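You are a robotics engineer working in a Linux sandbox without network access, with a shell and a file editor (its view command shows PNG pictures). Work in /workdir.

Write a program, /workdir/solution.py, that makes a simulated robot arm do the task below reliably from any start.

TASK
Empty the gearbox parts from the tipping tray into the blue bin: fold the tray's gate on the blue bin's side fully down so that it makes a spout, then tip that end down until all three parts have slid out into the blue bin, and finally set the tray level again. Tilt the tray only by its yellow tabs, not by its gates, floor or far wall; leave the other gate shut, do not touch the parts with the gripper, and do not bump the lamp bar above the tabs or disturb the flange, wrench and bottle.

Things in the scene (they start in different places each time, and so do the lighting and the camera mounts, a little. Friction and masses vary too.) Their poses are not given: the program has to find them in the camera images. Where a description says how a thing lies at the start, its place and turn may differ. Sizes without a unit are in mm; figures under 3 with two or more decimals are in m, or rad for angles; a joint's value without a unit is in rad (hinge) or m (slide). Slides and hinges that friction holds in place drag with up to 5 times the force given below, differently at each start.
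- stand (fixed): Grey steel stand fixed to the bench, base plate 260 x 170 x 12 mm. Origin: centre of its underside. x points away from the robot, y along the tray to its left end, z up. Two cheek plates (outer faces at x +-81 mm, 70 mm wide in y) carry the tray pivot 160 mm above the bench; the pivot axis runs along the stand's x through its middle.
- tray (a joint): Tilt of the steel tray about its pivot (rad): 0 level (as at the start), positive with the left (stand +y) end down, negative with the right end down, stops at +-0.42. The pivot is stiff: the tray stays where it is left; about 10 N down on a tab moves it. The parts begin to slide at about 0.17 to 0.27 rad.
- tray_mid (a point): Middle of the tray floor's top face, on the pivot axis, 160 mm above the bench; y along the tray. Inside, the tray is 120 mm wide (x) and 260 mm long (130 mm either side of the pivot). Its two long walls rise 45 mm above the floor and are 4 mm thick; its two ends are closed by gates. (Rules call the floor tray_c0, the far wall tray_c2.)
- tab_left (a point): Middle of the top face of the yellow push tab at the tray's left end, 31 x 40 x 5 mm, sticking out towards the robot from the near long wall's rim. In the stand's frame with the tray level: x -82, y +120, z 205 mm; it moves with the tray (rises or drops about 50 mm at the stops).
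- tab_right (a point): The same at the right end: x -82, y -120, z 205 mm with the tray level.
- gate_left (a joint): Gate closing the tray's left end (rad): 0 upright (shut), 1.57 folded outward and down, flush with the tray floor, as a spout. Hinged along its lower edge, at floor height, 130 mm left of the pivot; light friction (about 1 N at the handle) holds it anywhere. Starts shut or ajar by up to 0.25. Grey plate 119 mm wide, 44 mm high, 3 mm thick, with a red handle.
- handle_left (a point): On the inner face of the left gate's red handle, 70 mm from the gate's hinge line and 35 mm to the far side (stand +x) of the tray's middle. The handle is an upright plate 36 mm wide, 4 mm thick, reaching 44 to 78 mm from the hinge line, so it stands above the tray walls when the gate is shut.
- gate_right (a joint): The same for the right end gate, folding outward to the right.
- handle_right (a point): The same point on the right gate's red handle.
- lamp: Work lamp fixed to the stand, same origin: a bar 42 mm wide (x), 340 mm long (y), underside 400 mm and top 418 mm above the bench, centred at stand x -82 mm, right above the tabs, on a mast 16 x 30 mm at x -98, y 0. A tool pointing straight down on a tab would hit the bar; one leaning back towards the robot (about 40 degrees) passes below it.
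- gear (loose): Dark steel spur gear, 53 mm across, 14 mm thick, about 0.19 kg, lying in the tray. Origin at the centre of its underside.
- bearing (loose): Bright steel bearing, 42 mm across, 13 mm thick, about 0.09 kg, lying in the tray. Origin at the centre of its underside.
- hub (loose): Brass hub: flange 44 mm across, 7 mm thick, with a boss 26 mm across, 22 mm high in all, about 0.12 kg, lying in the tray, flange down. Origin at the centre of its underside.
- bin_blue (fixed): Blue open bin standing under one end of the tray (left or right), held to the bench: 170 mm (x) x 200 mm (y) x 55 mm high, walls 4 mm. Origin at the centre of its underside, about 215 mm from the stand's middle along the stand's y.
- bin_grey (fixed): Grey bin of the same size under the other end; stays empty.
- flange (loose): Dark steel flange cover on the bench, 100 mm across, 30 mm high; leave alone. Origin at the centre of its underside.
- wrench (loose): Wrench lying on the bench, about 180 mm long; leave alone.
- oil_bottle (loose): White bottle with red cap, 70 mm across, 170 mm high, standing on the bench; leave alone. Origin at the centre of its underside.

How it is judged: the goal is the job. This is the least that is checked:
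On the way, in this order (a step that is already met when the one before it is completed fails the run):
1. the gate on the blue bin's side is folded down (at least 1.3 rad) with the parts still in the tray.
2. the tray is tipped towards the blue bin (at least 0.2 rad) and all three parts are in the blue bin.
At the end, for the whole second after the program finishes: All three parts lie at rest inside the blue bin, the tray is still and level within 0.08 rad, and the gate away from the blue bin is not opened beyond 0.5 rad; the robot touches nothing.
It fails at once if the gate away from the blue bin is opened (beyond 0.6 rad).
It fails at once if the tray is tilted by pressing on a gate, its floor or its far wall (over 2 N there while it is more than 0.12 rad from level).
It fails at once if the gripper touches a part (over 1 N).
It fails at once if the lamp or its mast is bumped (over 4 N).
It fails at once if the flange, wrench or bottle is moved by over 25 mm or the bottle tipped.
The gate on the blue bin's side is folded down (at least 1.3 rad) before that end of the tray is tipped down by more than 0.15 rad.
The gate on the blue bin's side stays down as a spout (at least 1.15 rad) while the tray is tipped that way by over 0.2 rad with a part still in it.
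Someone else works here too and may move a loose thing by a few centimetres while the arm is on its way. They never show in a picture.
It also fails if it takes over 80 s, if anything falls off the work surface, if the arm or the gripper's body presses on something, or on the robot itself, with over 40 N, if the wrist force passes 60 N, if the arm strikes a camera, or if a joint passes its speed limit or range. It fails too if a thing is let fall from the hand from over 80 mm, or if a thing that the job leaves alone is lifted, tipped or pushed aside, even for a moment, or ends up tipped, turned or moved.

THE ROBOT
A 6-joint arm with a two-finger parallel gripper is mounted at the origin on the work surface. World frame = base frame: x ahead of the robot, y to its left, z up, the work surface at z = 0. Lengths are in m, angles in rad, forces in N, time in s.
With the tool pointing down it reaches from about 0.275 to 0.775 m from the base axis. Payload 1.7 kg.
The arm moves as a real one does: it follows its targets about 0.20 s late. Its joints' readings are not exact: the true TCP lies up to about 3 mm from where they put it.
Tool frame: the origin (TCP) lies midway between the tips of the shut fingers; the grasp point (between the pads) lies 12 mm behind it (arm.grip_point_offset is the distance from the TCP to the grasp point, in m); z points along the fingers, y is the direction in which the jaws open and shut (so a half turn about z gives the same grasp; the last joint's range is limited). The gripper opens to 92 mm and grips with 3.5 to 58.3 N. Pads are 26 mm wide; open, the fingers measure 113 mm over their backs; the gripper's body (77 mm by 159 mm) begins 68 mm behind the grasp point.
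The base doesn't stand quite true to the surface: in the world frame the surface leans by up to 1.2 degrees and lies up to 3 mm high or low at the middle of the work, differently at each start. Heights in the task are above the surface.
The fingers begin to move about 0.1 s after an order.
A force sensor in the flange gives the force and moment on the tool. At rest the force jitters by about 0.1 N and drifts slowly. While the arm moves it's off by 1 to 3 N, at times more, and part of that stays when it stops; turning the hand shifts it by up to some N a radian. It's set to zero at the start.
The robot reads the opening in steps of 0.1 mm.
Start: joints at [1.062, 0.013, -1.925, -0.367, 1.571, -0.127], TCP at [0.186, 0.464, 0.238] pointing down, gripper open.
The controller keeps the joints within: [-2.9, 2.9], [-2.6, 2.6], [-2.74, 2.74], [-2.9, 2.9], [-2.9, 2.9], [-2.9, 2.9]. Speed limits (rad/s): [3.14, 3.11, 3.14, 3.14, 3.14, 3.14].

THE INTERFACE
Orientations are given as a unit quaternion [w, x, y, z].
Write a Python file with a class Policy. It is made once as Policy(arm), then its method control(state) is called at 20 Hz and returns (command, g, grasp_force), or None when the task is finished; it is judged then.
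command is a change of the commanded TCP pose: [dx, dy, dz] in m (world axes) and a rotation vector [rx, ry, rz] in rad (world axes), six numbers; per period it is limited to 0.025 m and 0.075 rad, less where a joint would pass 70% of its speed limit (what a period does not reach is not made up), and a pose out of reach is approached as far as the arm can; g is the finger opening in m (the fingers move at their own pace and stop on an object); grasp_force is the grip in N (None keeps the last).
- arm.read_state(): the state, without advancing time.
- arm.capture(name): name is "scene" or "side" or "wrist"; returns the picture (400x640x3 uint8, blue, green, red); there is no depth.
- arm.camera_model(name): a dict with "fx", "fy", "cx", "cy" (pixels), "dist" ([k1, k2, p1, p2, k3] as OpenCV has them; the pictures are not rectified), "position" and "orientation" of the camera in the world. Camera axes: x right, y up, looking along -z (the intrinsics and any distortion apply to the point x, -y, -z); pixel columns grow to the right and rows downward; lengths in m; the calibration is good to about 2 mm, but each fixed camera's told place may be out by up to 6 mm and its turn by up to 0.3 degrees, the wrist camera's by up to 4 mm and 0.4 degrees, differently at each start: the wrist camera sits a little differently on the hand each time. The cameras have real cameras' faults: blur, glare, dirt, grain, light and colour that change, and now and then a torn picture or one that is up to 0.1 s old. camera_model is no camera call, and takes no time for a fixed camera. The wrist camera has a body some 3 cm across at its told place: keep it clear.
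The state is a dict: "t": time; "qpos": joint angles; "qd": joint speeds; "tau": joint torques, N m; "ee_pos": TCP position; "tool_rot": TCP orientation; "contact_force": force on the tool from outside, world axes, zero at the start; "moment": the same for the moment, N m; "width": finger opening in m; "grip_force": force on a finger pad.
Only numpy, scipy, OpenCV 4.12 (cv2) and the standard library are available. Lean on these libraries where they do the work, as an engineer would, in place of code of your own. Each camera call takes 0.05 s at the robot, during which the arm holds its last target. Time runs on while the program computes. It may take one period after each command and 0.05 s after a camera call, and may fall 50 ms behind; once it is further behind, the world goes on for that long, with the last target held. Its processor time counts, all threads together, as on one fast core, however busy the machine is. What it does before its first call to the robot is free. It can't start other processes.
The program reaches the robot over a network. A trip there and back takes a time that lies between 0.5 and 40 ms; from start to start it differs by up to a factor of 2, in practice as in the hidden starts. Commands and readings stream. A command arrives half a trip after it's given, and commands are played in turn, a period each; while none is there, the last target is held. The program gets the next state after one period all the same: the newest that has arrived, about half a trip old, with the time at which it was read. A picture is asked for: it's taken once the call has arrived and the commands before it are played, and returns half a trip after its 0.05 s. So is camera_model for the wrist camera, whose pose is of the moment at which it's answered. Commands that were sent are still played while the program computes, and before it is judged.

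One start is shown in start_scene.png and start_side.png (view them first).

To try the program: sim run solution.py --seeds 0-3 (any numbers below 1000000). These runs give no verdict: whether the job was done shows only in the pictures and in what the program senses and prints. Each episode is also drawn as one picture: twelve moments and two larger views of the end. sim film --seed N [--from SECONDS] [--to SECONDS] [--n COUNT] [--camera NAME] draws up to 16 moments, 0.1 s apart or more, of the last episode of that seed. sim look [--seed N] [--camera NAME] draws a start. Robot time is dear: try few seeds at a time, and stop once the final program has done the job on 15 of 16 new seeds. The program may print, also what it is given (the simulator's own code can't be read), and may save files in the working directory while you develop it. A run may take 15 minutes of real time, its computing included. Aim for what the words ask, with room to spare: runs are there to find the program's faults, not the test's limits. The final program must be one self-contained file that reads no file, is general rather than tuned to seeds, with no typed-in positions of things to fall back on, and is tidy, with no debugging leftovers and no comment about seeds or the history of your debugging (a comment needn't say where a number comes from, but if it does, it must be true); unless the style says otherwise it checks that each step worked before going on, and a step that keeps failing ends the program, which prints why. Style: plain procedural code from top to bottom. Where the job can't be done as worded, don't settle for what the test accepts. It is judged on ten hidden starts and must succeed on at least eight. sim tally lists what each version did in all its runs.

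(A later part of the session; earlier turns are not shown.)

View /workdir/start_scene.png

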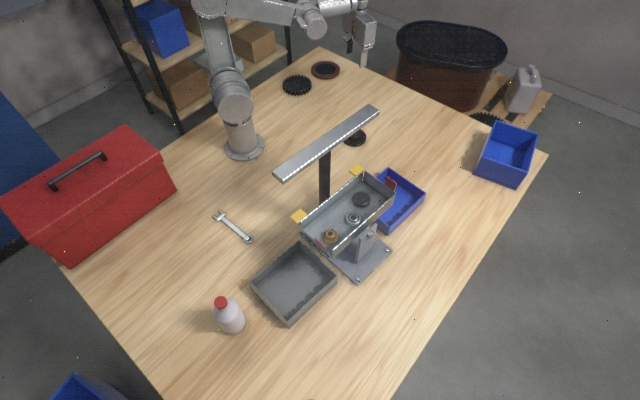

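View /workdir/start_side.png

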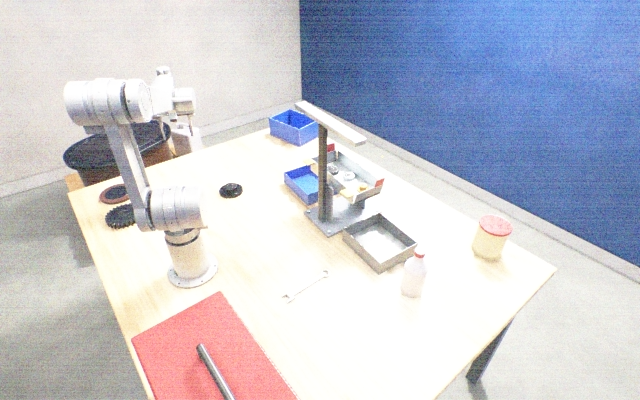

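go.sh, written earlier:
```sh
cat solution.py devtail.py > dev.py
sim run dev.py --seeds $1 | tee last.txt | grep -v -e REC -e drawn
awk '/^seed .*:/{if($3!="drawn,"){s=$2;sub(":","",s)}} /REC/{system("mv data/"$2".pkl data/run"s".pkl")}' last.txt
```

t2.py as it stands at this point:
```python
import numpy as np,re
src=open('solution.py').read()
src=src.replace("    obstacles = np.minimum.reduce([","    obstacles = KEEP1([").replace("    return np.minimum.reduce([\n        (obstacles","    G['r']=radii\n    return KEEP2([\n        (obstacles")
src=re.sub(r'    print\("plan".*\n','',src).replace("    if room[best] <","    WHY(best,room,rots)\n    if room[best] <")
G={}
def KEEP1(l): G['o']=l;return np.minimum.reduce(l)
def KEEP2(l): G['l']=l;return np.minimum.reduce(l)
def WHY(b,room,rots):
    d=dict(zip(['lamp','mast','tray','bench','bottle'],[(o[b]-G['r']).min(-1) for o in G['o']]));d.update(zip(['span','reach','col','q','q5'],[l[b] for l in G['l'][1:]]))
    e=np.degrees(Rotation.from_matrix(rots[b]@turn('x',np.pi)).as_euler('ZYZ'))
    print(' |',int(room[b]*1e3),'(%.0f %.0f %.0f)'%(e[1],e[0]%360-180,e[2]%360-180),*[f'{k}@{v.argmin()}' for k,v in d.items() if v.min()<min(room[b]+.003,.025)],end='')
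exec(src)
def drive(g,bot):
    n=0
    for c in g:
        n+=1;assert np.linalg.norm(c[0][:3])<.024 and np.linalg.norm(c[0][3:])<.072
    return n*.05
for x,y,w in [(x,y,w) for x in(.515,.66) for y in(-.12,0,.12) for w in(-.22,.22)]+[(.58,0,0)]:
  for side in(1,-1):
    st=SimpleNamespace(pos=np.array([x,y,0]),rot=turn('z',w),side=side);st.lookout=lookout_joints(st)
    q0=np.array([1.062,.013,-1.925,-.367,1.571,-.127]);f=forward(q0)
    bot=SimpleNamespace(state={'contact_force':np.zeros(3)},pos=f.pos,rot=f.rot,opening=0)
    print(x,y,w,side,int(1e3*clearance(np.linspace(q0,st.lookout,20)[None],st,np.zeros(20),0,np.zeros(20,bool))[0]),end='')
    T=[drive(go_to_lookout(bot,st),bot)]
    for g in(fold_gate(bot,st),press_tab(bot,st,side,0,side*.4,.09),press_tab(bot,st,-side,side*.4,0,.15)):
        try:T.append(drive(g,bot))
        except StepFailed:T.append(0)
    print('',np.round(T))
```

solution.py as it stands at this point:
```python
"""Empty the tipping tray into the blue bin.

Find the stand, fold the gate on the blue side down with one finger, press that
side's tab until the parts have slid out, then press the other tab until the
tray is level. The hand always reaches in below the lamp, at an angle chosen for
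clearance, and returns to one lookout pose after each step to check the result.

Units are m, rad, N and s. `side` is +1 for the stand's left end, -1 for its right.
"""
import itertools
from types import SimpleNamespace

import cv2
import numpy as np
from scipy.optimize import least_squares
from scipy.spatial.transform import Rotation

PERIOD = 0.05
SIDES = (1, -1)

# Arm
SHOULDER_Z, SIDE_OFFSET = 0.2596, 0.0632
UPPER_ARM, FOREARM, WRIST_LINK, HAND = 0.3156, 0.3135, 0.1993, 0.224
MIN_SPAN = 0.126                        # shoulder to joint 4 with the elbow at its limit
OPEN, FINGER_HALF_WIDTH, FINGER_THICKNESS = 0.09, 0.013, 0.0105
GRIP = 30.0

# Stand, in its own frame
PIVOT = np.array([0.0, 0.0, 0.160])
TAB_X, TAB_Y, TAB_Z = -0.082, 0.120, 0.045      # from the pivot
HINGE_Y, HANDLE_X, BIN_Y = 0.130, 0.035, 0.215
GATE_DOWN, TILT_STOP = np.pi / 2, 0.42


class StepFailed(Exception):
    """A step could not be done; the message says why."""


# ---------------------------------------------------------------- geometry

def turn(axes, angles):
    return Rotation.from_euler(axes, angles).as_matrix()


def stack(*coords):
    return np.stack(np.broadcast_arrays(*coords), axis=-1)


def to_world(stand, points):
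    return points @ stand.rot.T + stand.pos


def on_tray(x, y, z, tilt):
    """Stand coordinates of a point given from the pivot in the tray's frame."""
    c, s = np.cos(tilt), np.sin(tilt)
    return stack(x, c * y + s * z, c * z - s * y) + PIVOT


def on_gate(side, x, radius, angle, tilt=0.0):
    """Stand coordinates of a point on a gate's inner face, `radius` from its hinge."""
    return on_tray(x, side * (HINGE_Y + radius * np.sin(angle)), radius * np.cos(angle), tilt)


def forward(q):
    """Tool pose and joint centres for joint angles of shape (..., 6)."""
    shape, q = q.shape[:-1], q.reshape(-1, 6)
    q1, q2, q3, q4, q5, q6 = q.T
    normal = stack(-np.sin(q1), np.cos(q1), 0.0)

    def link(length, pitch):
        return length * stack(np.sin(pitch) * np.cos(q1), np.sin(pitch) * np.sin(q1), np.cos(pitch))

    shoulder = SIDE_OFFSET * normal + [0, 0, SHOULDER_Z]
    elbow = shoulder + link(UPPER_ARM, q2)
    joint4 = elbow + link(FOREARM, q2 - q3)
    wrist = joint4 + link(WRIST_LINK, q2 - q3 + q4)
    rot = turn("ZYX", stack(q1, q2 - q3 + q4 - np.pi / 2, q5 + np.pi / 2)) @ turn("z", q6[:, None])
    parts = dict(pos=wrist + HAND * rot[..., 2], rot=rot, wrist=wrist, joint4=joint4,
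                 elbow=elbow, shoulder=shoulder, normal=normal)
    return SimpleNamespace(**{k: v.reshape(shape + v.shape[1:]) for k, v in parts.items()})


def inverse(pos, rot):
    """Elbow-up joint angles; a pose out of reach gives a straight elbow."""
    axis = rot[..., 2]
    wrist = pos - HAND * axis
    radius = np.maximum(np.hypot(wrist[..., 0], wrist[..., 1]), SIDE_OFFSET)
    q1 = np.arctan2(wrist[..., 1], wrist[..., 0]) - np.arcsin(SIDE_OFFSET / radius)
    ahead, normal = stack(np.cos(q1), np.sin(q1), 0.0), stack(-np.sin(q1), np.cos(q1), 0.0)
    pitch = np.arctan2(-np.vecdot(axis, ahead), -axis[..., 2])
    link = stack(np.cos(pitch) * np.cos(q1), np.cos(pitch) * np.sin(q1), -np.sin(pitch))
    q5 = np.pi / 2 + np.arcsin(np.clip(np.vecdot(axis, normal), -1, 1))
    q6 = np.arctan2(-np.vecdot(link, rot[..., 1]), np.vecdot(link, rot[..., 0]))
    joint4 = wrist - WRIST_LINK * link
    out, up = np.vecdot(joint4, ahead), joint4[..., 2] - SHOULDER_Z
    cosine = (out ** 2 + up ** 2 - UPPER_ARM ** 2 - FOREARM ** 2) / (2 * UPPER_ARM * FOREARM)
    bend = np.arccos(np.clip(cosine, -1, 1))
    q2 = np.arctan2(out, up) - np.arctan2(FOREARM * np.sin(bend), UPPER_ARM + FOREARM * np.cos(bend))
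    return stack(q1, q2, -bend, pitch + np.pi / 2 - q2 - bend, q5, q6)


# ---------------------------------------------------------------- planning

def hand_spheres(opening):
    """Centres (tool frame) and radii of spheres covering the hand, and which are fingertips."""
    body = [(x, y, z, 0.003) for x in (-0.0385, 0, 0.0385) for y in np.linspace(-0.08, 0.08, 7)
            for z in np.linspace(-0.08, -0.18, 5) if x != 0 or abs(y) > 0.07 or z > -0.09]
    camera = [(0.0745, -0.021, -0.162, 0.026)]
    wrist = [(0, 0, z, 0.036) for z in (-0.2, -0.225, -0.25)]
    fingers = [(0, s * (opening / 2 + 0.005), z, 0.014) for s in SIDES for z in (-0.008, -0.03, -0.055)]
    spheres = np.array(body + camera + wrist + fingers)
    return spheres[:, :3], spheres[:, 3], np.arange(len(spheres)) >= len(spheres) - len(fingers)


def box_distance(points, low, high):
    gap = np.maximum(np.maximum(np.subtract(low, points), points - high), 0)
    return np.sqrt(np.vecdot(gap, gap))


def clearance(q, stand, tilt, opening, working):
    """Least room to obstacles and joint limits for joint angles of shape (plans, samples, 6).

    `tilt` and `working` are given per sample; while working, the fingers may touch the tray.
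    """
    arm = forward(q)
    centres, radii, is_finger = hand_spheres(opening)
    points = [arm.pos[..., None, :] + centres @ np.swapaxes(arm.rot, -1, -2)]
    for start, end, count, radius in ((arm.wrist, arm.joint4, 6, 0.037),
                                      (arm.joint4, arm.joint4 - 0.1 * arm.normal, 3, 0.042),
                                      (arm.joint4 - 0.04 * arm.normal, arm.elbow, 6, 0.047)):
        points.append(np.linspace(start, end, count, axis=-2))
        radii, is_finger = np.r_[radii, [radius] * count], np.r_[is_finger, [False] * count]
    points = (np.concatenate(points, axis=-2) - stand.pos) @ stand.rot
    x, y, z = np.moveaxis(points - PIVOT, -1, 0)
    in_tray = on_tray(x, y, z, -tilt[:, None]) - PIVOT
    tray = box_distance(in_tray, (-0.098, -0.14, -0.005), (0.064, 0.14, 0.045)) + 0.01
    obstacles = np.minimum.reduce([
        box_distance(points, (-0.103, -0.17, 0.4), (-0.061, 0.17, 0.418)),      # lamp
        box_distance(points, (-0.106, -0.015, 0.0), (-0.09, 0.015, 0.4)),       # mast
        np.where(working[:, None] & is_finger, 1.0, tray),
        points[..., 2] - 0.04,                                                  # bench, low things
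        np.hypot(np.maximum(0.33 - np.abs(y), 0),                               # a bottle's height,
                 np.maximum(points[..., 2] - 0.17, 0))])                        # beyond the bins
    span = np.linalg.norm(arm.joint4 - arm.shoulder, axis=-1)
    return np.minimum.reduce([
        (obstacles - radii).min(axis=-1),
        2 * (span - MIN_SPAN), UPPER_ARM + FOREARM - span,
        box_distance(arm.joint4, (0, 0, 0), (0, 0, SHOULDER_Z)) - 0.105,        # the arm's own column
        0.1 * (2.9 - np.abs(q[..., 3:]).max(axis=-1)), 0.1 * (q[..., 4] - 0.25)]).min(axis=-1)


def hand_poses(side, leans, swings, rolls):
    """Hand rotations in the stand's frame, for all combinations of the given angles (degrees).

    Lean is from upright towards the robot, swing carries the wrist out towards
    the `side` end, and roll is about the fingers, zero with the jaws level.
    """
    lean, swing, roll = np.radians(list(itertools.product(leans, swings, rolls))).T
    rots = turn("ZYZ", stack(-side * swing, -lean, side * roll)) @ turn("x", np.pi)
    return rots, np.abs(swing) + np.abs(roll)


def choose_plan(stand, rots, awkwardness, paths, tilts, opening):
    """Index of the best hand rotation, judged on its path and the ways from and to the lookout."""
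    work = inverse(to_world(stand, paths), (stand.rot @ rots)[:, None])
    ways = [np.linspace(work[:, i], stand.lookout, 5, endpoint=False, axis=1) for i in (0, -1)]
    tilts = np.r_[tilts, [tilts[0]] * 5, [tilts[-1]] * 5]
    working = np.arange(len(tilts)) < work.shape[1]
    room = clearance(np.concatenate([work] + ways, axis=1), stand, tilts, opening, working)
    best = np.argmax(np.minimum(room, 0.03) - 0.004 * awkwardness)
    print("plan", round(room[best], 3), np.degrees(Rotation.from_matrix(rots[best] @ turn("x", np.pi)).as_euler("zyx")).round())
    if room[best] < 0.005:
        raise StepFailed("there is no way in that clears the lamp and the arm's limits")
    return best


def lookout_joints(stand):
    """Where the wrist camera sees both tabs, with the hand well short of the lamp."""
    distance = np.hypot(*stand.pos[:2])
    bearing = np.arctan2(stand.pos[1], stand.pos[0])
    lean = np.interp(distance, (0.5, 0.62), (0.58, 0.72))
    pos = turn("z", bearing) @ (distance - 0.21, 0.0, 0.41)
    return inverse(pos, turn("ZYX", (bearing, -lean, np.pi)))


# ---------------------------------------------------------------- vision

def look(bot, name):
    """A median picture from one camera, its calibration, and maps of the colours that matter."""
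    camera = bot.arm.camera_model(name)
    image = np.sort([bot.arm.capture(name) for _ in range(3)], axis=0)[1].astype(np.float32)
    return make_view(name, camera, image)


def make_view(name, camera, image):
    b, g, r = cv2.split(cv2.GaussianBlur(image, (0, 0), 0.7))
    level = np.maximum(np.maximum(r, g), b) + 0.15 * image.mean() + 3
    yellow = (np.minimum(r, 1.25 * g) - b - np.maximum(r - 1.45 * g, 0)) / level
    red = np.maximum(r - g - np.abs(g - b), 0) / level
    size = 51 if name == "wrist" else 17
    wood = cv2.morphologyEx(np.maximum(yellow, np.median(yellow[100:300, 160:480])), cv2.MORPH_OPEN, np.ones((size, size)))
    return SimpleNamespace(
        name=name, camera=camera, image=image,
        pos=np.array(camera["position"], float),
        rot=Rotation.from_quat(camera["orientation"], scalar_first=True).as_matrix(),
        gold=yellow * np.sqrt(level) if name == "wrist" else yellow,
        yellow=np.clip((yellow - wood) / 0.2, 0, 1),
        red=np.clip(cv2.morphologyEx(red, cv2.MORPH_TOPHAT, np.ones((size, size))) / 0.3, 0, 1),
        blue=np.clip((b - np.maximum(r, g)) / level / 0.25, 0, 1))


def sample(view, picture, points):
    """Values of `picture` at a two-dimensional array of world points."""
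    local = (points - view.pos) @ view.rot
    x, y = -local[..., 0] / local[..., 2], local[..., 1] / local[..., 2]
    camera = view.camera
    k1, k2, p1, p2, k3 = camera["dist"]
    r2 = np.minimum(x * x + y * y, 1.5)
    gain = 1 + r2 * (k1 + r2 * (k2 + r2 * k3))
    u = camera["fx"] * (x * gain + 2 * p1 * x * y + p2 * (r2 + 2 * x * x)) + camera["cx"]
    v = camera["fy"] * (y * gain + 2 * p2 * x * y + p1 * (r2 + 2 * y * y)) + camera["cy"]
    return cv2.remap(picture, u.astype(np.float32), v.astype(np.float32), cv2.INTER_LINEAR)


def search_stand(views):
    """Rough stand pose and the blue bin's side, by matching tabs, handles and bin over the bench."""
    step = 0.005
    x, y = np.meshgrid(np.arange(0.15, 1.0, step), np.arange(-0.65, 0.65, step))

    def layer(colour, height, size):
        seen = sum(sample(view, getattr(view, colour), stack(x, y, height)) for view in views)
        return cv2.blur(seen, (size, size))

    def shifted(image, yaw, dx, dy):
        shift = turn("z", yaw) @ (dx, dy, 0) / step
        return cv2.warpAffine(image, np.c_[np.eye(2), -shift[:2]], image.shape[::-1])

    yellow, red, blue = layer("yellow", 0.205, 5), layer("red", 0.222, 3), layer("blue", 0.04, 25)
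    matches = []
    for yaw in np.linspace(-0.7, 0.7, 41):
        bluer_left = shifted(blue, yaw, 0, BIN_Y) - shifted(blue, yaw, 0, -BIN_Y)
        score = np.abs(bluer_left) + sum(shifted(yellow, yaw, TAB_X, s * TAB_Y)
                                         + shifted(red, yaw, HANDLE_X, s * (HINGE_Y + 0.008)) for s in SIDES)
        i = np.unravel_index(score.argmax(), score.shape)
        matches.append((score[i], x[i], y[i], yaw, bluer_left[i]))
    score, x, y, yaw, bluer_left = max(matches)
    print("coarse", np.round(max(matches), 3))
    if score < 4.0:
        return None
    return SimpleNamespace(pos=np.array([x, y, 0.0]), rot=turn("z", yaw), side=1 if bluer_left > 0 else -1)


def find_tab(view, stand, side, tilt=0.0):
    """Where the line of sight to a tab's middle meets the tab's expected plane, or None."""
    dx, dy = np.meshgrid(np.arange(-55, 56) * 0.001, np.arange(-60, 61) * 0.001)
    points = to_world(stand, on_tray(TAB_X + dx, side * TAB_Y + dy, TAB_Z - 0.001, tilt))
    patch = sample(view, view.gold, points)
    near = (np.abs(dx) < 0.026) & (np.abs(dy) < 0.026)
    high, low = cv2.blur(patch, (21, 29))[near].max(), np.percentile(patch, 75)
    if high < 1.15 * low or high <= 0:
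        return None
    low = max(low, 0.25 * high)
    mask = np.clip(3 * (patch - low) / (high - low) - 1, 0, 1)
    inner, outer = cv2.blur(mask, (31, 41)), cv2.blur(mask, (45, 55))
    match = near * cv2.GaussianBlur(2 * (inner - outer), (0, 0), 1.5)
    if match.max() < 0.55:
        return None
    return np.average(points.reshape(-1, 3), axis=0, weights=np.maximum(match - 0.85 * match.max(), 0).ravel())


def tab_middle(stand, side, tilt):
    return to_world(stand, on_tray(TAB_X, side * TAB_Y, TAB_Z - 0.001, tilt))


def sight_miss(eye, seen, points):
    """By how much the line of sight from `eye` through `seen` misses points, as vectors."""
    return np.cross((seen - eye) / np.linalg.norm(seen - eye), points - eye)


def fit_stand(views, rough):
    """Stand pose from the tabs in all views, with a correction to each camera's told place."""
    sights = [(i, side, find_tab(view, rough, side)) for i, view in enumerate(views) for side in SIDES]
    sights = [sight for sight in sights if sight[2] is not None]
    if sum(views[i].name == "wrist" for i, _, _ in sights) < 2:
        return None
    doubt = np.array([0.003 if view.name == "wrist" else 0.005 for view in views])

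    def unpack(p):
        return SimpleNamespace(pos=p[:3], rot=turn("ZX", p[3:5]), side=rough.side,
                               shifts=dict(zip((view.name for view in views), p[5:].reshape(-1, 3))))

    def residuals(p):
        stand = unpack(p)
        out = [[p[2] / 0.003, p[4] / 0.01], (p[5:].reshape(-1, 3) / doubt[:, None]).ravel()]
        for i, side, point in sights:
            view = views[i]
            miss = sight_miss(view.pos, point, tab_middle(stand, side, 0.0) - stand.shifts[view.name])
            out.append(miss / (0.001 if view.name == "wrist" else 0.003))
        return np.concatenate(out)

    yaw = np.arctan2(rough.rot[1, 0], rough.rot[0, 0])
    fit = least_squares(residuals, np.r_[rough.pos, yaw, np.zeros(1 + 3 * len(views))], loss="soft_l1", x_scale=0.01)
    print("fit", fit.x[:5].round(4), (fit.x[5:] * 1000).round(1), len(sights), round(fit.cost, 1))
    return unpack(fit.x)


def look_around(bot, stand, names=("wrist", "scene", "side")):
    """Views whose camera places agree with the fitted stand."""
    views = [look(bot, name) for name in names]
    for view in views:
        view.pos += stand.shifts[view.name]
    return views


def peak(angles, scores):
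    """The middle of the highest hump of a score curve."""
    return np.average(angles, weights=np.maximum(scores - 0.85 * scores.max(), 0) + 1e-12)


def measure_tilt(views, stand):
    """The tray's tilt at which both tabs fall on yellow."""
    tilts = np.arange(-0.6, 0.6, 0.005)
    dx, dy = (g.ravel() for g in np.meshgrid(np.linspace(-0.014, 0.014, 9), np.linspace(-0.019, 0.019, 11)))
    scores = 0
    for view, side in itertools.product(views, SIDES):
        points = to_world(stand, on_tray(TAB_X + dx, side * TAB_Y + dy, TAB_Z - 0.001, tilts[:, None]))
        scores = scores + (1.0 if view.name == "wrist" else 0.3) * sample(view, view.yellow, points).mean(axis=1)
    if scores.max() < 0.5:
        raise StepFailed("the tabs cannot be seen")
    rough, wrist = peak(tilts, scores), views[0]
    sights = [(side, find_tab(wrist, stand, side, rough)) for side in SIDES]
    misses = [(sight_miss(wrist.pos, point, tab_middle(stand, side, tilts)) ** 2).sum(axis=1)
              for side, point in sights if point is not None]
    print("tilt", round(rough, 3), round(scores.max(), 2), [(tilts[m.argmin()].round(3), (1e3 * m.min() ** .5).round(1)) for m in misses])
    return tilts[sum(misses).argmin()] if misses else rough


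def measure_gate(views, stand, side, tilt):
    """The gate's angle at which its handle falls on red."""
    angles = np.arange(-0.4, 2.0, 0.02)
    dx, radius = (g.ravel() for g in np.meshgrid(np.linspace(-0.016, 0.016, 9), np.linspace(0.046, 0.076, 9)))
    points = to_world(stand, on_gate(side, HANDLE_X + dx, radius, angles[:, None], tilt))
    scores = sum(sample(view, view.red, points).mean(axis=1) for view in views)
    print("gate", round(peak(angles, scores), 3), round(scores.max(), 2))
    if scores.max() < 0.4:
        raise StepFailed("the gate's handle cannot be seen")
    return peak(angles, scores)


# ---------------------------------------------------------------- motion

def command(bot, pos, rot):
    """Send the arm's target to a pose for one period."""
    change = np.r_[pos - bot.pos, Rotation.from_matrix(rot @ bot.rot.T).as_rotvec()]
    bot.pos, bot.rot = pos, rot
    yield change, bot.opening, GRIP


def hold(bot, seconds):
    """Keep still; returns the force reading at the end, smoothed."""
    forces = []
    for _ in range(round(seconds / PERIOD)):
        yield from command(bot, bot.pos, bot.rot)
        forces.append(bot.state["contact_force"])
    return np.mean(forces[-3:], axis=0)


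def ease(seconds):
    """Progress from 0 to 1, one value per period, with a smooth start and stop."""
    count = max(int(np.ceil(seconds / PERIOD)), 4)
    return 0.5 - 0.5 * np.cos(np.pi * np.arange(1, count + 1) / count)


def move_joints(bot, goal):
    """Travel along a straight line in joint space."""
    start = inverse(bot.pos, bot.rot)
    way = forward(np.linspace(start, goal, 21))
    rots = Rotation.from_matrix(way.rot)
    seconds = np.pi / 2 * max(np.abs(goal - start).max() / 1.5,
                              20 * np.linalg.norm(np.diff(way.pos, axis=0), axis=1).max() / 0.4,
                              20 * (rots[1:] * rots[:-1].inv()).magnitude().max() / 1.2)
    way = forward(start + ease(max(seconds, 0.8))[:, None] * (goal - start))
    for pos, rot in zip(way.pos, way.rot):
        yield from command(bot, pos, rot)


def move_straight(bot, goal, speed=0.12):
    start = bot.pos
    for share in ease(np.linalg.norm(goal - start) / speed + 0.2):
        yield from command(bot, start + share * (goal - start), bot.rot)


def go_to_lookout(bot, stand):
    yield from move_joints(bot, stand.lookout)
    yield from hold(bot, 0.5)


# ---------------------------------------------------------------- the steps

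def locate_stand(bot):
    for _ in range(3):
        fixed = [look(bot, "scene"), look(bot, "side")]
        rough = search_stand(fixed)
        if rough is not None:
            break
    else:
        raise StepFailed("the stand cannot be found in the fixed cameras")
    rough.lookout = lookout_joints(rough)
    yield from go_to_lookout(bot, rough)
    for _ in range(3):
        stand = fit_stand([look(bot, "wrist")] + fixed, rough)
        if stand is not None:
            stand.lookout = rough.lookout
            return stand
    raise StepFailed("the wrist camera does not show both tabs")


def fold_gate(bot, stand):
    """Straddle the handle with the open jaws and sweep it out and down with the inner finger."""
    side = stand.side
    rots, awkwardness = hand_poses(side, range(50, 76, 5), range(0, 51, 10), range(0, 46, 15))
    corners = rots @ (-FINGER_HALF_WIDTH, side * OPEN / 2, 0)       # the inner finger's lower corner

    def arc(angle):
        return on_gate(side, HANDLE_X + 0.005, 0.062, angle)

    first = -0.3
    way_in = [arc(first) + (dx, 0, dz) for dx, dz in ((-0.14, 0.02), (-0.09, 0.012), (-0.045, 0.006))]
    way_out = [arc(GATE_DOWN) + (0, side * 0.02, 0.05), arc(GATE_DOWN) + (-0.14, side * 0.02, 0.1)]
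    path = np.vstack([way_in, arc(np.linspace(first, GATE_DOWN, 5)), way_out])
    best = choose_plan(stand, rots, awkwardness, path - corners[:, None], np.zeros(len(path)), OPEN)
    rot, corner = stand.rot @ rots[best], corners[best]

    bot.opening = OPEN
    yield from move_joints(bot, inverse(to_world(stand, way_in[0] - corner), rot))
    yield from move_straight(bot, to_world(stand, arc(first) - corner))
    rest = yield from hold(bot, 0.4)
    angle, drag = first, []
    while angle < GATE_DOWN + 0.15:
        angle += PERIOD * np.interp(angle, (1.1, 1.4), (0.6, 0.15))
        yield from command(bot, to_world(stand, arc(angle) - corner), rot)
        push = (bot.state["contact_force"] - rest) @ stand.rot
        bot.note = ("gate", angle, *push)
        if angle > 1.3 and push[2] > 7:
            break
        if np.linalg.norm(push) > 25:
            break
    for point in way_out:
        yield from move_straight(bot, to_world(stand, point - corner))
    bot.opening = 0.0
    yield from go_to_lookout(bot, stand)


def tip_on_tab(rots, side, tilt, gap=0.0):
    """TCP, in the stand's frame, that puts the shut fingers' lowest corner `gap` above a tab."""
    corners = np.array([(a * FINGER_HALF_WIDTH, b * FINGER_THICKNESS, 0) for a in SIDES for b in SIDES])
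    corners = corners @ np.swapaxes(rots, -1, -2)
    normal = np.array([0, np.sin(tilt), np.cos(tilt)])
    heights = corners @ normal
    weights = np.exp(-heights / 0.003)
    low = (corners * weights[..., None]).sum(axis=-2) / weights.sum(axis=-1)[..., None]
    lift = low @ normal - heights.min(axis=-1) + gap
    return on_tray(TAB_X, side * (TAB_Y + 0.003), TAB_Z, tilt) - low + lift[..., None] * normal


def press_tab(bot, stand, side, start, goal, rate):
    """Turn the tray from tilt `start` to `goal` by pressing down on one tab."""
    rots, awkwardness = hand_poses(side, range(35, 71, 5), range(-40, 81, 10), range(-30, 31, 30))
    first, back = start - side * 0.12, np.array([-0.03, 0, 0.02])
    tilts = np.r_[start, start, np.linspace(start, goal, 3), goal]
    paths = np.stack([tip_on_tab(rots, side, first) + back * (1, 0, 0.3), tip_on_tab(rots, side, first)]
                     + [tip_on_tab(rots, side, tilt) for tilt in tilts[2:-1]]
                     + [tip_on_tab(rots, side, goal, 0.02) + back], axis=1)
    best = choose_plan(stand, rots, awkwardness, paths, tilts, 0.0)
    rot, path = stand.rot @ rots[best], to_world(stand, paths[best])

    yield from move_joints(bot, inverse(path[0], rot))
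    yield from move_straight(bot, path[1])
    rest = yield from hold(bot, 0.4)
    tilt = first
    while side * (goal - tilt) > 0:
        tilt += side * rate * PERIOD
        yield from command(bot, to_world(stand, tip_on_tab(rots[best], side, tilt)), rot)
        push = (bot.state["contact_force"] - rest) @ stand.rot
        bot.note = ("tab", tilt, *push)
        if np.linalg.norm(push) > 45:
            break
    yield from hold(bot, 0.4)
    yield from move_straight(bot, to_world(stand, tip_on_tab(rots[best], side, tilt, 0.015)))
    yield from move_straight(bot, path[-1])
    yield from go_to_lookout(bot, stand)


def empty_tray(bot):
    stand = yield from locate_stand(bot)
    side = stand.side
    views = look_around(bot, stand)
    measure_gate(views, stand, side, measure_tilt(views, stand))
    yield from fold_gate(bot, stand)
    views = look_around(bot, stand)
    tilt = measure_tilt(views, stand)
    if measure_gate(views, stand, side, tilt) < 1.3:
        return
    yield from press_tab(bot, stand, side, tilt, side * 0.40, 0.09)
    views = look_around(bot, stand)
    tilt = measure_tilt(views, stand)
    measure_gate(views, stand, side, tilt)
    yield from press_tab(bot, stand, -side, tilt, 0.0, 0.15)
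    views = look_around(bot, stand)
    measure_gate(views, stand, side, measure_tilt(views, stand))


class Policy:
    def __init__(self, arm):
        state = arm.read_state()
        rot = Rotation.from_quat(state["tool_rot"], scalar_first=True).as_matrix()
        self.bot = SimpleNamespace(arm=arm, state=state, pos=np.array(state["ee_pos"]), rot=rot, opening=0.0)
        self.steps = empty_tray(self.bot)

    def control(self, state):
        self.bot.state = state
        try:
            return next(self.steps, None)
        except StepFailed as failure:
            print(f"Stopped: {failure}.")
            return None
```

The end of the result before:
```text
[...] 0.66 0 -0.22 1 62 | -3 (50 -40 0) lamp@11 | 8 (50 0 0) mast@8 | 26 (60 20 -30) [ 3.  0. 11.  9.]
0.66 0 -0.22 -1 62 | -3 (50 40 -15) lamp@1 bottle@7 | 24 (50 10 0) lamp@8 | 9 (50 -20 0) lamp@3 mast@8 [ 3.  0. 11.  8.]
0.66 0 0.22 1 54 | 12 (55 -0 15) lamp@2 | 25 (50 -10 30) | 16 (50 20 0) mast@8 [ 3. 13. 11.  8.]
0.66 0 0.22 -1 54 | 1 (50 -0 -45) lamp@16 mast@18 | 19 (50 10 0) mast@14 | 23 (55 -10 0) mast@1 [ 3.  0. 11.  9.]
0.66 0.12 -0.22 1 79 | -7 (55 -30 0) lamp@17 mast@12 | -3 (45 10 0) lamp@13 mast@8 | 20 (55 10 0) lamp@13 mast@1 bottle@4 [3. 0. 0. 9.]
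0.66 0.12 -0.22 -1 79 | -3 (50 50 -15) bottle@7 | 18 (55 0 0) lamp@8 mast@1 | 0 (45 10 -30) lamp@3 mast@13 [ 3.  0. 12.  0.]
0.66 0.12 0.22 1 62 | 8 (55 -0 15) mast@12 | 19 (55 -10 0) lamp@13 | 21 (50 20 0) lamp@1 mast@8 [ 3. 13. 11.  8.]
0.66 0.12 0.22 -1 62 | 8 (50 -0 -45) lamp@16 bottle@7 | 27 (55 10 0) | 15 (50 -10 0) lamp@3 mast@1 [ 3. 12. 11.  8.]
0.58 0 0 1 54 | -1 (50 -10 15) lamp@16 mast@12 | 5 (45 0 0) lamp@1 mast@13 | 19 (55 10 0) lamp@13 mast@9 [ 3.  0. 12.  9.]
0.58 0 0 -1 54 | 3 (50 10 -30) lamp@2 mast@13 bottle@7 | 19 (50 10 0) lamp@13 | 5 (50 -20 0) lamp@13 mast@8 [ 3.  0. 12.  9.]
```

```bash
cd /workdir; python3 - <<'E'
s=open('solution.py').read()
a=s.index("def box_distance");b=s.index("def lookout_joints")
s=s[:a]+'''def box_distance(coords, low, high):
    """Distance to an upright box from points given as separate x, y and z arrays."""
    return np.sqrt(sum((c - np.clip(c, a, b)) ** 2 for c, a, b in zip(coords, low, high)))


def clearance(q, stand, tilts, opening, working):
    """Room to obstacles and to the arm's limits, for joint angles of shape (plans, samples, 6).

    `tilts` has the tray's tilt for each sample. While `working`, the fingers may touch the tray.
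    """
    arm = forward(q)
    centres, radii, is_finger = hand_spheres(opening)
    points = [arm.pos[..., None, :] + centres @ np.swapaxes(arm.rot, -1, -2)]
    for start, end, count, radius in ((arm.wrist, arm.joint4, 6, 0.037),
                                      (arm.joint4, arm.joint4 - 0.1 * arm.normal, 3, 0.042),
                                      (arm.joint4 - 0.04 * arm.normal, arm.elbow, 6, 0.047)):
        points.append(np.linspace(start, end, count, axis=-2))
        radii, is_finger = np.r_[radii, [radius] * count], np.r_[is_finger, [False] * count]
    points = (np.concatenate(points, axis=-2) - stand.pos) @ stand.rot
    x, y, z = np.ascontiguousarray(np.moveaxis(points, -1, 0), dtype=np.float32)
    c, s = np.float32([np.cos(tilts), np.sin(tilts)])[..., None]
    in_tray = x, np.abs(c * y - s * (z - PIVOT_Z)), s * y + c * (z - PIVOT_Z)
    tray = np.minimum(box_distance(in_tray, (-0.098, 0.0, -0.005), (0.064, 0.14, 0.045)) + 0.01,
                      box_distance(in_tray, (0.017, 0.128, 0.0), (0.053, 0.21, 0.078)))     # handle's sweep
    obstacles = np.minimum.reduce([
        box_distance((x, y, z), (-0.103, -0.17, 0.4), (-0.061, 0.17, 0.418)),   # lamp
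        box_distance((x, y, z), (-0.106, -0.015, 0.0), (-0.09, 0.015, 0.4)),    # mast
        np.where(is_finger & working, 1.0, tray),
        z - 0.04,                                                               # bench and low things on it
        box_distance((np.abs(y), z), (0.35, 0.0), (1.0, 0.17))])                # a bottle anywhere past the bins
    span = np.linalg.norm(arm.joint4 - arm.shoulder, axis=-1)
    column = box_distance(np.moveaxis(arm.joint4, -1, 0), (0, 0, 0), (0, 0, SHOULDER_Z)) - 0.1
    return np.minimum.reduce([
        (obstacles - radii).min(axis=-1),
        0.1 * (q[..., 2] + 2.74) + 0.015 * np.sign(q[..., 2] + 2.72), UPPER_ARM + FOREARM - span, column,
        0.1 * (2.9 - np.abs(q[..., 3:]).max(axis=-1)), 0.1 * (q[..., 4] - 0.25)])


def roomiest(room, awkwardness):
    """Index of the plan that best trades room along its way against awkwardness."""
    least = room.min(axis=1)
    cramped = np.maximum(AMPLE_ROOM - room, 0)
    best = np.argmin(cramped.max(axis=1) + cramped.mean(axis=1) + 0.004 * awkwardness)
    if least[best] < 0.005:
        raise StepFailed("there is no way that clears the lamp and the arm's limits")
    return best


def combinations(*choices):
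    return np.array(list(itertools.product(*choices)))


def hand_rotation(side, lean, swing, roll):
    """Hand rotation in the stand's frame.

    Lean is from upright towards the robot, swing carries the wrist out towards
    the `side` end, and roll is about the fingers, zero with the jaws level.
    """
    angles = stack(-side * swing, -lean, side * roll)
    return turn("ZYZ", angles.reshape(-1, 3)).reshape(angles.shape + (3,)) @ turn("x", np.pi)


def joints_for(stand, pos, rot):
    return inverse(to_world(stand, pos), stand.rot @ rot)


def curve(start, goal, bulge, shares):
    """Joint angles along a parabola that passes `bulge` off the straight line half way."""
    shares = shares[:, None]
    return start + shares * (goal - start) + 4 * shares * (1 - shares) * bulge[..., None, :]


def choose_bulge(stand, start, goal, opening):
    """The bulge of the joint-space curve with the most room, by a coarse and two finer searches."""
    shares = np.linspace(0, 1, 17)[1:-1]
    tilts = np.full(len(shares), stand.tilt)
    bulge = np.zeros(6)
    if clearance(curve(start, goal, bulge[None], shares), stand, tilts, opening, False).min() > AMPLE_ROOM:
        return bulge
    steps = np.c_[qmc.Sobol(5, scramble=False).random(128) * 2 - 1, np.zeros(128)]
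    for size in (0.45, 0.2, 0.08):
        bulges = bulge + size * steps
        room = clearance(curve(start, goal, bulges, shares), stand, tilts, opening, False)
        bulge = bulges[roomiest(room, np.linalg.norm(bulges, axis=1))]
    return bulge


'''+s[b:]
s=s.replace('''    least = room.min(axis=1)
    cramped = np.maximum(AMPLE_ROOM - room, 0)
    best = np.argmin(cramped.max(axis=1) + cramped.mean(axis=1) + 0.004 * awkwardness)
    if least[best] < 0.005:
        raise StepFailed("there is no way that clears the lamp and the arm's limits")
    return best
''','''    cramped = np.maximum(AMPLE_ROOM - room, 0)
    return np.argmin(cramped.max(axis=1) + cramped.mean(axis=1) + 0.004 * awkwardness)


def insist_on_room(room):
    print("room", round(1e3 * room.min()))
    if room.min() < 0.005:
        raise StepFailed("there is no way that clears the lamp and the arm's limits")
''')
s=s.replace('''        bulge = bulges[roomiest(room, np.linalg.norm(bulges, axis=1))]
''','''        best = roomiest(room, np.linalg.norm(bulges, axis=1))
        bulge = bulges[best]
    insist_on_room(room[best])
''')
s=s.replace("PIVOT = np.array([0.0, 0.0, 0.160])","PIVOT_Z = 0.160").replace("c * z - s * y) + PIVOT","c * z - s * y + PIVOT_Z)")
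s=s.replace("MIN_SPAN = 0.126                        # shoulder to joint 4 with the elbow at its limit\n","").replace("GRIP = 30.0","GRIP = 30.0\nAMPLE_ROOM = 0.035")
s=s.replace("import Rotation\n","import Rotation\nfrom scipy.stats import qmc\n")
s=s.replace('side=1 if bluer_left > 0 else -1)','tilt=0.0, side=1 if bluer_left > 0 else -1)').replace("side=rough.side,","tilt=0.0, side=rough.side,")
a=s.index("def move_joints");b=s.index("def move_straight")
s=s[:a]+'''def travel(bot, stand, goal):
    """Move to the joint angles `goal` along a curve that clears the stand."""
    start = inverse(bot.pos, bot.rot)
    bulge = choose_bulge(stand, start, goal, bot.opening)
    q = curve(start, goal, bulge, ease(40 * PERIOD))
    way = forward(q)
    rots = Rotation.from_matrix(way.rot)
    seconds = 40 * max(np.abs(np.diff(q, axis=0)).max() / 1.5,
                       np.linalg.norm(np.diff(way.pos, axis=0), axis=1).max() / 0.4,
                       (rots[1:] * rots[:-1].inv()).magnitude().max() / 1.2)
    way = forward(curve(start, goal, bulge, ease(max(seconds, 1.2))))
    for pos, rot in zip(way.pos, way.rot):
        yield from command(bot, pos, rot)


'''+s[b:]
s=s.replace("move_joints(bot, stand.lookout)","travel(bot, stand, stand.lookout)")
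a=s.index("def fold_gate");b=s.index("def empty_tray")
s=s[:a]+'''def finger_on_gate(stand, styles, angle, offset=(0.0, 0.0, 0.0)):
    """Hand pose, in the stand's frame, with the inner open finger's lower corner on the handle.

    A style is a lean, a swing, a roll, and how much lean is given up as the gate goes down.
    """
    side = stand.side
    lean, swing, roll, rise = np.transpose(styles)
    rot = hand_rotation(side, lean - rise * np.interp(angle, (0.4, 1.3), (0, 1)), swing, roll)
    corner = rot @ (-FINGER_HALF_WIDTH, side * OPEN / 2, 0)
    return on_gate(side, HANDLE_X + 0.005, 0.062, angle, stand.tilt) + offset - corner, rot


def fold_gate(bot, stand):
    """Straddle the handle with the open jaws and sweep it out and down with the inner finger."""
    first, before, after = -0.3, (-0.06, 0.0, 0.006), (0.0, stand.side * 0.01, 0.03)
    styles = np.radians(combinations(range(50, 76, 5), range(0, 51, 10), range(0, 46, 15), (0, 10, 20)))
    poses = ([finger_on_gate(stand, styles, first, before)]
             + [finger_on_gate(stand, styles, angle) for angle in np.linspace(first, GATE_DOWN + 0.05, 6)]
             + [finger_on_gate(stand, styles, GATE_DOWN, after)])
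    q = np.stack([joints_for(stand, *pose) for pose in poses], axis=1)
    room = clearance(q, stand, np.full(len(poses), stand.tilt), OPEN, True)
    best = roomiest(room, styles[:, 1:].sum(axis=1))
    insist_on_room(room[best])
    print("style", np.degrees(styles[best]).round())

    def pose(angle, offset=(0.0, 0.0, 0.0)):
        pos, rot = finger_on_gate(stand, styles[best], angle, offset)
        return to_world(stand, pos), stand.rot @ rot

    bot.opening = OPEN
    yield from travel(bot, stand, q[best, 0])
    yield from move_straight(bot, pose(first)[0])
    rest = yield from hold(bot, 0.4)
    angle = first
    while angle < GATE_DOWN + 0.15:
        angle += PERIOD * np.interp(angle, (1.1, 1.4), (0.6, 0.15))
        yield from command(bot, *pose(angle))
        push = (bot.state["contact_force"] - rest) @ stand.rot
        bot.note = ("gate", angle, *push)
        if angle > 1.3 and push[2] > 8:
            break
        if np.linalg.norm(push) > 25:
            break
    yield from move_straight(bot, pose(angle, after)[0])
    yield from go_to_lookout(bot, stand)
    bot.opening = 0.0
    yield from hold(bot, 0.8)


def tip_on_tab(rots, side, tilt, gap=0.0):
    """TCP, in the stand's frame, that puts the shut fingers' lowest corner `gap` above a tab."""
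    corners = np.array([(a * FINGER_HALF_WIDTH, b * FINGER_THICKNESS, 0) for a in SIDES for b in SIDES])
    corners = corners @ np.swapaxes(rots, -1, -2)
    normal = np.array([0, np.sin(tilt), np.cos(tilt)])
    heights = corners @ normal
    weights = np.exp(-heights / 0.003)
    low = (corners * weights[..., None]).sum(axis=-2) / weights.sum(axis=-1)[..., None]
    lift = low @ normal - heights.min(axis=-1) + gap
    return on_tray(TAB_X, side * (TAB_Y + 0.003), TAB_Z, tilt) - low + lift[..., None] * normal


def press_tab(bot, stand, side, goal, rate):
    """Turn the tray to the tilt `goal` by pressing down on one tab."""
    start, gap = stand.tilt, 0.015
    styles = np.radians(combinations(range(35, 71, 5), range(-40, 81, 10), range(-30, 31, 15)))
    rots = hand_rotation(side, *styles.T)
    tilts = np.r_[start, np.linspace(start, goal, 4), goal]
    q = np.stack([joints_for(stand, tip_on_tab(rots, side, tilt, lift), rots)
                  for tilt, lift in zip(tilts, (gap, 0, 0, 0, 0, gap))], axis=1)
    room = clearance(q, stand, tilts, 0.0, True)
    best = roomiest(room, np.abs(styles[:, 1:]).sum(axis=1))
    insist_on_room(room[best])
    print("style", np.degrees(styles[best]).round())

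    def tip(tilt, lift=0.0):
        return to_world(stand, tip_on_tab(rots[best], side, tilt, lift))

    yield from travel(bot, stand, q[best, 0])
    rest = yield from hold(bot, 0.5)
    tilt, lift = start, gap
    while side * (goal - tilt) > 0:
        if lift > 0:
            lift = max(lift - 0.012 * PERIOD, 0)
        else:
            tilt += side * rate * PERIOD
        yield from command(bot, tip(tilt, lift), bot.rot)
        push = (bot.state["contact_force"] - rest) @ stand.rot
        bot.note = ("tab", tilt - side * lift / 0.123, *push)
        if np.linalg.norm(push) > 45:
            break
    yield from hold(bot, 0.4)
    stand.tilt = tilt
    yield from move_straight(bot, tip(tilt, gap))
    yield from go_to_lookout(bot, stand)


'''+s[b:]
s=s.replace("press_tab(bot, stand, side, tilt, side * 0.40, 0.09)","press_tab(bot, stand, side, side * 0.40, 0.09)").replace("-side, tilt, 0.0, 0.15","-side, 0.0, 0.15").replace("    tilt = measure_tilt(views, stand)","    stand.tilt = tilt = measure_tilt(views, stand)")
open('solution.py','w').write(s)
E
cat > t2.py <<'E'
import numpy as np,re,time
src=open('solution.py').read()
src=src.replace("    obstacles = np.minimum.reduce([","    obstacles = KEEP1([").replace("    return np.minimum.reduce([\n        (obstacles","    G['r']=radii\n    return KEEP2([\n        (obstacles")
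src=re.sub(r'    print\("(room|style)".*\n',lambda m:'' if m[1]=='room' else "    print(np.degrees(styles[best]).round().astype(int),end='')\n",src).replace("insist_on_room(room[best])","WHY(best,room)")
G={}
def KEEP1(l): G['o']=l;return np.minimum.reduce(l)
def KEEP2(l): G['l']=l;return np.minimum.reduce(l)
def WHY(b,room):
    d=dict(zip(['lamp','mast','tray','bench','bottle'],[(o[b]-G['r']).min(-1) for o in G['o']]));d.update(zip(['elb','reach','col','q','q5'],[l[b] for l in G['l'][1:]]))
    print(' |',int(room[b].min()*1e3),*[f'{k}@{v.argmin()}' for k,v in d.items() if v.min()<min(room[b].min()+.002,.02)],end='')
exec(src)
def drive(g,bot):
    n=0
    for c in g:
        n+=1;assert np.linalg.norm(c[0][:3])<.024 and np.linalg.norm(c[0][3:])<.072
    return n*.05
for x,y,w in [(x,y,w) for x in(.515,.66) for y in(-.12,0,.12) for w in(-.22,.22)]+[(.58,0,0)]:
  for side in(1,-1):
    t=time.process_time()
    st=SimpleNamespace(pos=np.array([x,y,0]),rot=turn('z',w),side=side,tilt=0.);st.lookout=lookout_joints(st)
    q0=np.array([1.062,.013,-1.925,-.367,1.571,-.127]);f=forward(q0)
    bot=SimpleNamespace(state={'contact_force':np.zeros(3)},pos=f.pos,rot=f.rot,opening=0)
    print(x,y,w,side,end='')
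    T=[drive(go_to_lookout(bot,st),bot)]
    for g in(fold_gate(bot,st),press_tab(bot,st,side,side*.4,.09),press_tab(bot,st,-side,0,.15)):
        print(' #',end='');T.append(drive(g,bot))
    print('',np.round(T),round(time.process_time()-t,1))
E
OMP_NUM_THREADS=1 python3 t2.py
```

```text
0.515 -0.12 -0.22 1 # | 16 tray@6[60 10 15  0] | 34 | 35 # | 34[60 30  0] | 37 | 37 # | 28[60 40  0] | 35 | 37 [ 3. 15. 12. 10.] 0.5
0.515 -0.12 -0.22 -1 # | 16 tray@6[70 10 15 10] | 35 | 35 # | 37[ 55  40 -15] | 36 | 41 # | 40[65 30  0] | 32 | 35 [ 3. 15. 11. 11.] 0.4
0.515 -0.12 0.22 1 | 36 # | 10 tray@6[55 10 15  0] | 0 lamp@14 | 35 # | 28[55 80 30] | 35 | 35 # | 38[65 50  0] | 35 | 36 [ 3. 19. 13. 10.] 0.5
0.515 -0.12 0.22 -1 | 36 # | 15 tray@6[60  0 30  0] | 39 | 36 # | 39[55 10  0] | 35 | 40 # | 20[65 70 30] | 23 | 33 [ 3. 14. 11. 12.] 0.5
0.515 0 -0.22 1 # | 16 tray@6[60 10 15  0] | 36 | 36 # | 41[60 10  0] | 41 | 35 # | 24[60 60  0] | 29 | 34 [ 3. 15. 12.  9.] 0.4
0.515 0 -0.22 -1 # | 13 bottle@6[60 10 30  0] | 22 | 12 bottle@0 # | 34[ 60  70 -15] | 37 | 37 # | 34[65 10  0] | 38 | 35 [ 3. 14. 12. 11.] 0.4
0.515 0 0.22 1 | 39 # | 14 tray@6 bench@6[60 10 15  0] | 23 | 35 # | 36[55 70 30] | 38 | 41 # | 32[55 20  0] | 32 | 35 [ 3. 15. 11.  9.] 0.5
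0.515 0 0.22 -1 | 39 # | 15 tray@6[60  0 30  0] | 35 | 39 # | 35[ 60   0 -15] | 35 | 36 # | 24[ 65  50 -15] | 33 | 40 [ 3. 14. 12. 11.] 0.5
0.515 0.12 -0.22 1 # | 15 tray@6[60  0 30  0] | 38 | 38 # | 42[60 10  0] | 37 | 35 # | 14 lamp@0[ 60  70 -15] | 32 | 35 [ 2. 14. 12. 10.] 0.4
0.515 0.12 -0.22 -1 # | 8 lamp@0 tray@6[50 30 30 10] | 32 | 36 # | 34[ 55  80 -30] | 37 | 40 # | 36[65 10  0] | 36 | 40 [ 2. 16. 12. 10.] 0.4
0.515 0.12 0.22 1 | 36 # | 16 tray@6[60 10 15  0] | 35 | 35 # | 34[60 30  0] | 37 | 37 # | 28[60 40  0] | 34 | 36 [ 2. 15. 12. 10.] 0.5
0.515 0.12 0.22 -1 | 36 # | 16 tray@6[70 10 15 10] | 37 | 36 # | 37[ 55  40 -15] | 38 | 39 # | 34[60 20  0] | 31 | 35 [ 2. 15. 11. 11.] 0.5
0.66 -0.12 -0.22 1 # | 16 tray@6[60 10 15  0] | 36 | 34 # | 35[55 10 15] | 39 | 40 # | 38[65 10  0] | 37 | 41 [ 3. 14. 10.  9.] 0.5
0.66 -0.12 -0.22 -1 # | 14 tray@6 bottle@6[60 10 45 10] | 35 | 39 # | 39[55 10  0] | 35 | 35 # | 38[65 10  0] | 35 | 37 [ 3. 14. 10.  9.] 0.4
0.66 -0.12 0.22 1 # | 15 tray@6[70 10  0 10] | 33 | 35 # | 35[55 10 15] | 39 | 36 # | 36[ 70   0 -15] | 37 | 36 [ 3. 16. 11.  9.] 0.4
0.66 -0.12 0.22 -1 # | 15 tray@6[60  0 30  0] | 37 | 35 # | 39[55 10  0] | 40 | 38 # | 36[60 20  0] | 34 | 37 [ 3. 14. 10.  9.] 0.4
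0.66 0 -0.22 1 # | 16 tray@6[60 10 15  0] | 40 | 35 # | 40[60 20  0] | 35 | 42 # | 40[60 20  0] | 36 | 36 [ 3. 14. 10.  9.] 0.4
0.66 0 -0.22 -1 # | 11 tray@1 bottle@7[60  0 45 10] | 38 | 34 # | 39[55 10  0] | 38 | 39 # | 38[65 10  0] | 36 | 39 [ 3. 16. 10.  9.] 0.4
0.66 0 0.22 1 # | 15 tray@6[70 10  0 10] | 38 | 35 # | 35[55 10 15] | 39 | 38 # | 38[65 10  0] | 35 | 44 [ 3. 14. 11.  9.] 0.4
0.66 0 0.22 -1 # | 15 tray@6 bench@6[60  0 30  0] | 36 | 35 # | 39[55 10  0] | 35 | 43 # | 39[60 20  0] | 36 | 37 [ 3. 14. 10.  9.] 0.4
0.66 0.12 -0.22 1 # | 16 tray@6[60 10 15  0] | 38 | 36 # | 46[60 10  0] | 35 | 36 # | 31[60 10  0] | 35 | 41 [ 3. 15. 11.  9.] 0.4
0.66 0.12 -0.22 -1 # | 7 lamp@0 tray@6 bottle@6[50 40 30 10] | 38 | 40 # | 38[ 55   0 -30] | 37 | 41 # | 38[65 10  0] | 36 | 37 [ 3. 16. 11.  9.] 0.4
0.66 0.12 0.22 1 # | 16 tray@6 bench@6[60 10 15  0] | 36 | 37 # | 35[55 10 15] | 38 | 38 # | 38[65 10  0] | 38 | 38 [ 3. 14. 10.  9.] 0.4
0.66 0.12 0.22 -1 # | 16 tray@6[70 10 15 10] | 39 | 35 # | 39[55 10  0] | 35 | 37 # | 38[65 10  0] | 36 | 37 [ 3. 15. 10.  9.] 0.4
0.58 0 0 1 # | 16 tray@6[60 10 15  0] | 35 | 35 # | 35[55 10 15] | 40 | 35 # | 40[60 20  0] | 34 | 36 [ 3. 14. 12.  9.] 0.4
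0.58 0 0 -1 # | 16 tray@6[70 10 15 10] | 35 | 35 # | 39[55 10  0] | 35 | 35 # | 39[60 20  0] | 36 | 36 [ 3. 15. 11. 10.] 0.4
```

```bash
cd /workdir; python3 - <<'E'
s=open('solution.py').read()
s=s.replace('''    tray = np.minimum(box_distance(in_tray, (-0.098, 0.0, -0.005), (0.064, 0.14, 0.045)) + 0.01,
                      box_distance(in_tray, (0.017, 0.128, 0.0), (0.053, 0.21, 0.078)))     # handle's sweep
''','''    tray = box_distance(in_tray, (-0.098, 0.0, -0.005), (0.064, 0.14, 0.045)) + 0.005
    handles = box_distance(in_tray, (0.017, 0.128, 0.0), (0.053, 0.21, 0.078))
''').replace("np.where(is_finger & working, 1.0, tray),","np.where(is_finger, 1.0, tray) if working else np.minimum(tray, handles),")
open('solution.py','w').write(s)
E
OMP_NUM_THREADS=1 python3 t2.py | cut -c1-90; bash go.sh 0
```

```text
0.515 -0.12 -0.22 1 # | 31[60 40  0 20] | 35 | 35 # | 34[60 30  0] | 37 | 37 # | 28[60 40 
0.515 -0.12 -0.22 -1 # | 21[60 20 30 20] | 35 | 35 # | 37[ 55  40 -15] | 36 | 41 # | 40[65
0.515 -0.12 0.22 1 | 36 # | 33[55 50  0 20] | 27 | 37 # | 29[55 80 30] | 35 | 35 # | 38[65
0.515 -0.12 0.22 -1 | 36 # | 21[60 10 30 20] | 36 | 37 # | 39[55 10  0] | 35 | 40 # | 20[6
0.515 0 -0.22 1 # | 29[60 40  0 20] | 35 | 35 # | 41[60 10  0] | 41 | 35 # | 24[60 60  0] 
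0.515 0 -0.22 -1 # | 21[60 10 30 20] | 22 | 35 # | 38[65 80  0] | 37 | 37 # | 34[65 10  0]
0.515 0 0.22 1 | 39 # | 36[60 50  0 20] | 35 | 35 # | 36[55 70 30] | 37 | 41 # | 32[55 20 
0.515 0 0.22 -1 | 39 # | 21[60 20 30 20] | 36 | 35 # | 35[ 60   0 -15] | 35 | 36 # | 24[ 6
0.515 0.12 -0.22 1 # | 22[60 10 30 10] | 34 | 35 # | 42[60 10  0] | 37 | 35 # | 14 lamp@0[
0.515 0.12 -0.22 -1 # | 20[55 50 15 20] | 35 | 36 # | 38[ 55  80 -30] | 37 | 40 # | 36[65 
0.515 0.12 0.22 1 | 36 # | 31[60 40  0 20] | 35 | 35 # | 34[60 30  0] | 40 | 37 # | 28[60 
0.515 0.12 0.22 -1 | 36 # | 21[60 20 30 20] | 35 | 38 # | 37[ 55  40 -15] | 40 | 40 # | 34
0.66 -0.12 -0.22 1 # | 34[60 50  0 20] | 39 | 36 # | 35[55 10 15] | 37 | 39 # | 38[65 10  
0.66 -0.12 -0.22 -1 # | 21[60 10 30 20] | 40 | 38 # | 39[55 10  0] | 35 | 35 # | 38[65 10 
0.66 -0.12 0.22 1 # | 25[60 10 15 20] | 35 | 35 # | 35[55 10 15] | 39 | 39 # | 36[ 70   0 
0.66 -0.12 0.22 -1 # | 21[60 20 30 20] | 35 | 37 # | 39[55 10  0] | 40 | 38 # | 36[60 20  
0.66 0 -0.22 1 # | 31[60 40  0 20] | 37 | 35 # | 40[60 20  0] | 35 | 37 # | 40[60 20  0] |
0.66 0 -0.22 -1 # | 20[55 50 15 20] | 35 | 35 # | 39[55 10  0] | 36 | 36 # | 38[65 10  0] 
0.66 0 0.22 1 # | 33[55 50  0 20] | 34 | 35 # | 35[55 10 15] | 39 | 38 # | 38[65 10  0] | 
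0.66 0 0.22 -1 # | 21[60 20 30 20] | 37 | 35 # | 39[55 10  0] | 35 | 42 # | 39[60 20  0] |
0.66 0.12 -0.22 1 # | 25[60 10 15 20] | 38 | 35 # | 46[60 10  0] | 35 | 44 # | 31[60 10  0
0.66 0.12 -0.22 -1 # | 16 bottle@1[55 50 15 20] | 36 | 39 # | 38[ 55   0 -30] | 36 | 36 # 
0.66 0.12 0.22 1 # | 36[60 50  0 20] | 37 | 40 # | 35[55 10 15] | 38 | 36 # | 38[65 10  0]
0.66 0.12 0.22 -1 # | 21[60 20 30 20] | 35 | 37 # | 39[55 10  0] | 35 | 37 # | 38[65 10  0
0.58 0 0 1 # | 33[60 50  0 20] | 35 | 35 # | 35[55 10 15] | 37 | 35 # | 40[60 20  0] | 36 
0.58 0 0 -1 # | 21[60 20 30 20] | 36 | 36 # | 39[55 10  0] | 35 | 35 # | 39[60 20  0] | 35
seed 0: ran (45.9 s, 0.23 s of it while the program computed)
  peaks (forces smoothed over 0.04 s; joint_speed as a share of its limit): {'wrist_N': 16.83, 'joint_speed': 0.47}
  printed:
    coarse [ 6.797  0.51   0.    -0.21  -1.941]
    fit [ 0.5153  0.0016  0.0013 -0.1978  0.0013] [-1.8 -0.8 -1.1 10.4  0.1 -3.1 -0.2  2.2  2.5] 5 3.5
    tilt -0.003 2.62 [(np.float64(0.005), np.float64(0.1)), (np.float64(0.01), np.float64(0.2))]
    gate 0.281 1.49
    room 22
    style [60. 20. 30. 20.]
    room 36
    room 35
    tilt -0.043 2.69 [(np.float64(-0.045), np.float64(0.1)), (np.float64(-0.035), np.float64(0.5))]
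    gate 1.627 2.81
    room 39
    style [65. 80.  0.]
    room 36
    room 36
    tilt -0.409 2.82 [(np.float64(-0.42), np.float64(0.3)), (np.float64(-0.41), np.float64(1.2))]
    gate 1.634 2.72
    room 39
    style [60. 20.  0.]
    room 35
    room 38
    tilt 0.02 2.56 [(np.float64(0.03), np.float64(0.6)), (np.float64(0.03), np.float64(0.7))]
    gate 1.635 2.8
1 run
```

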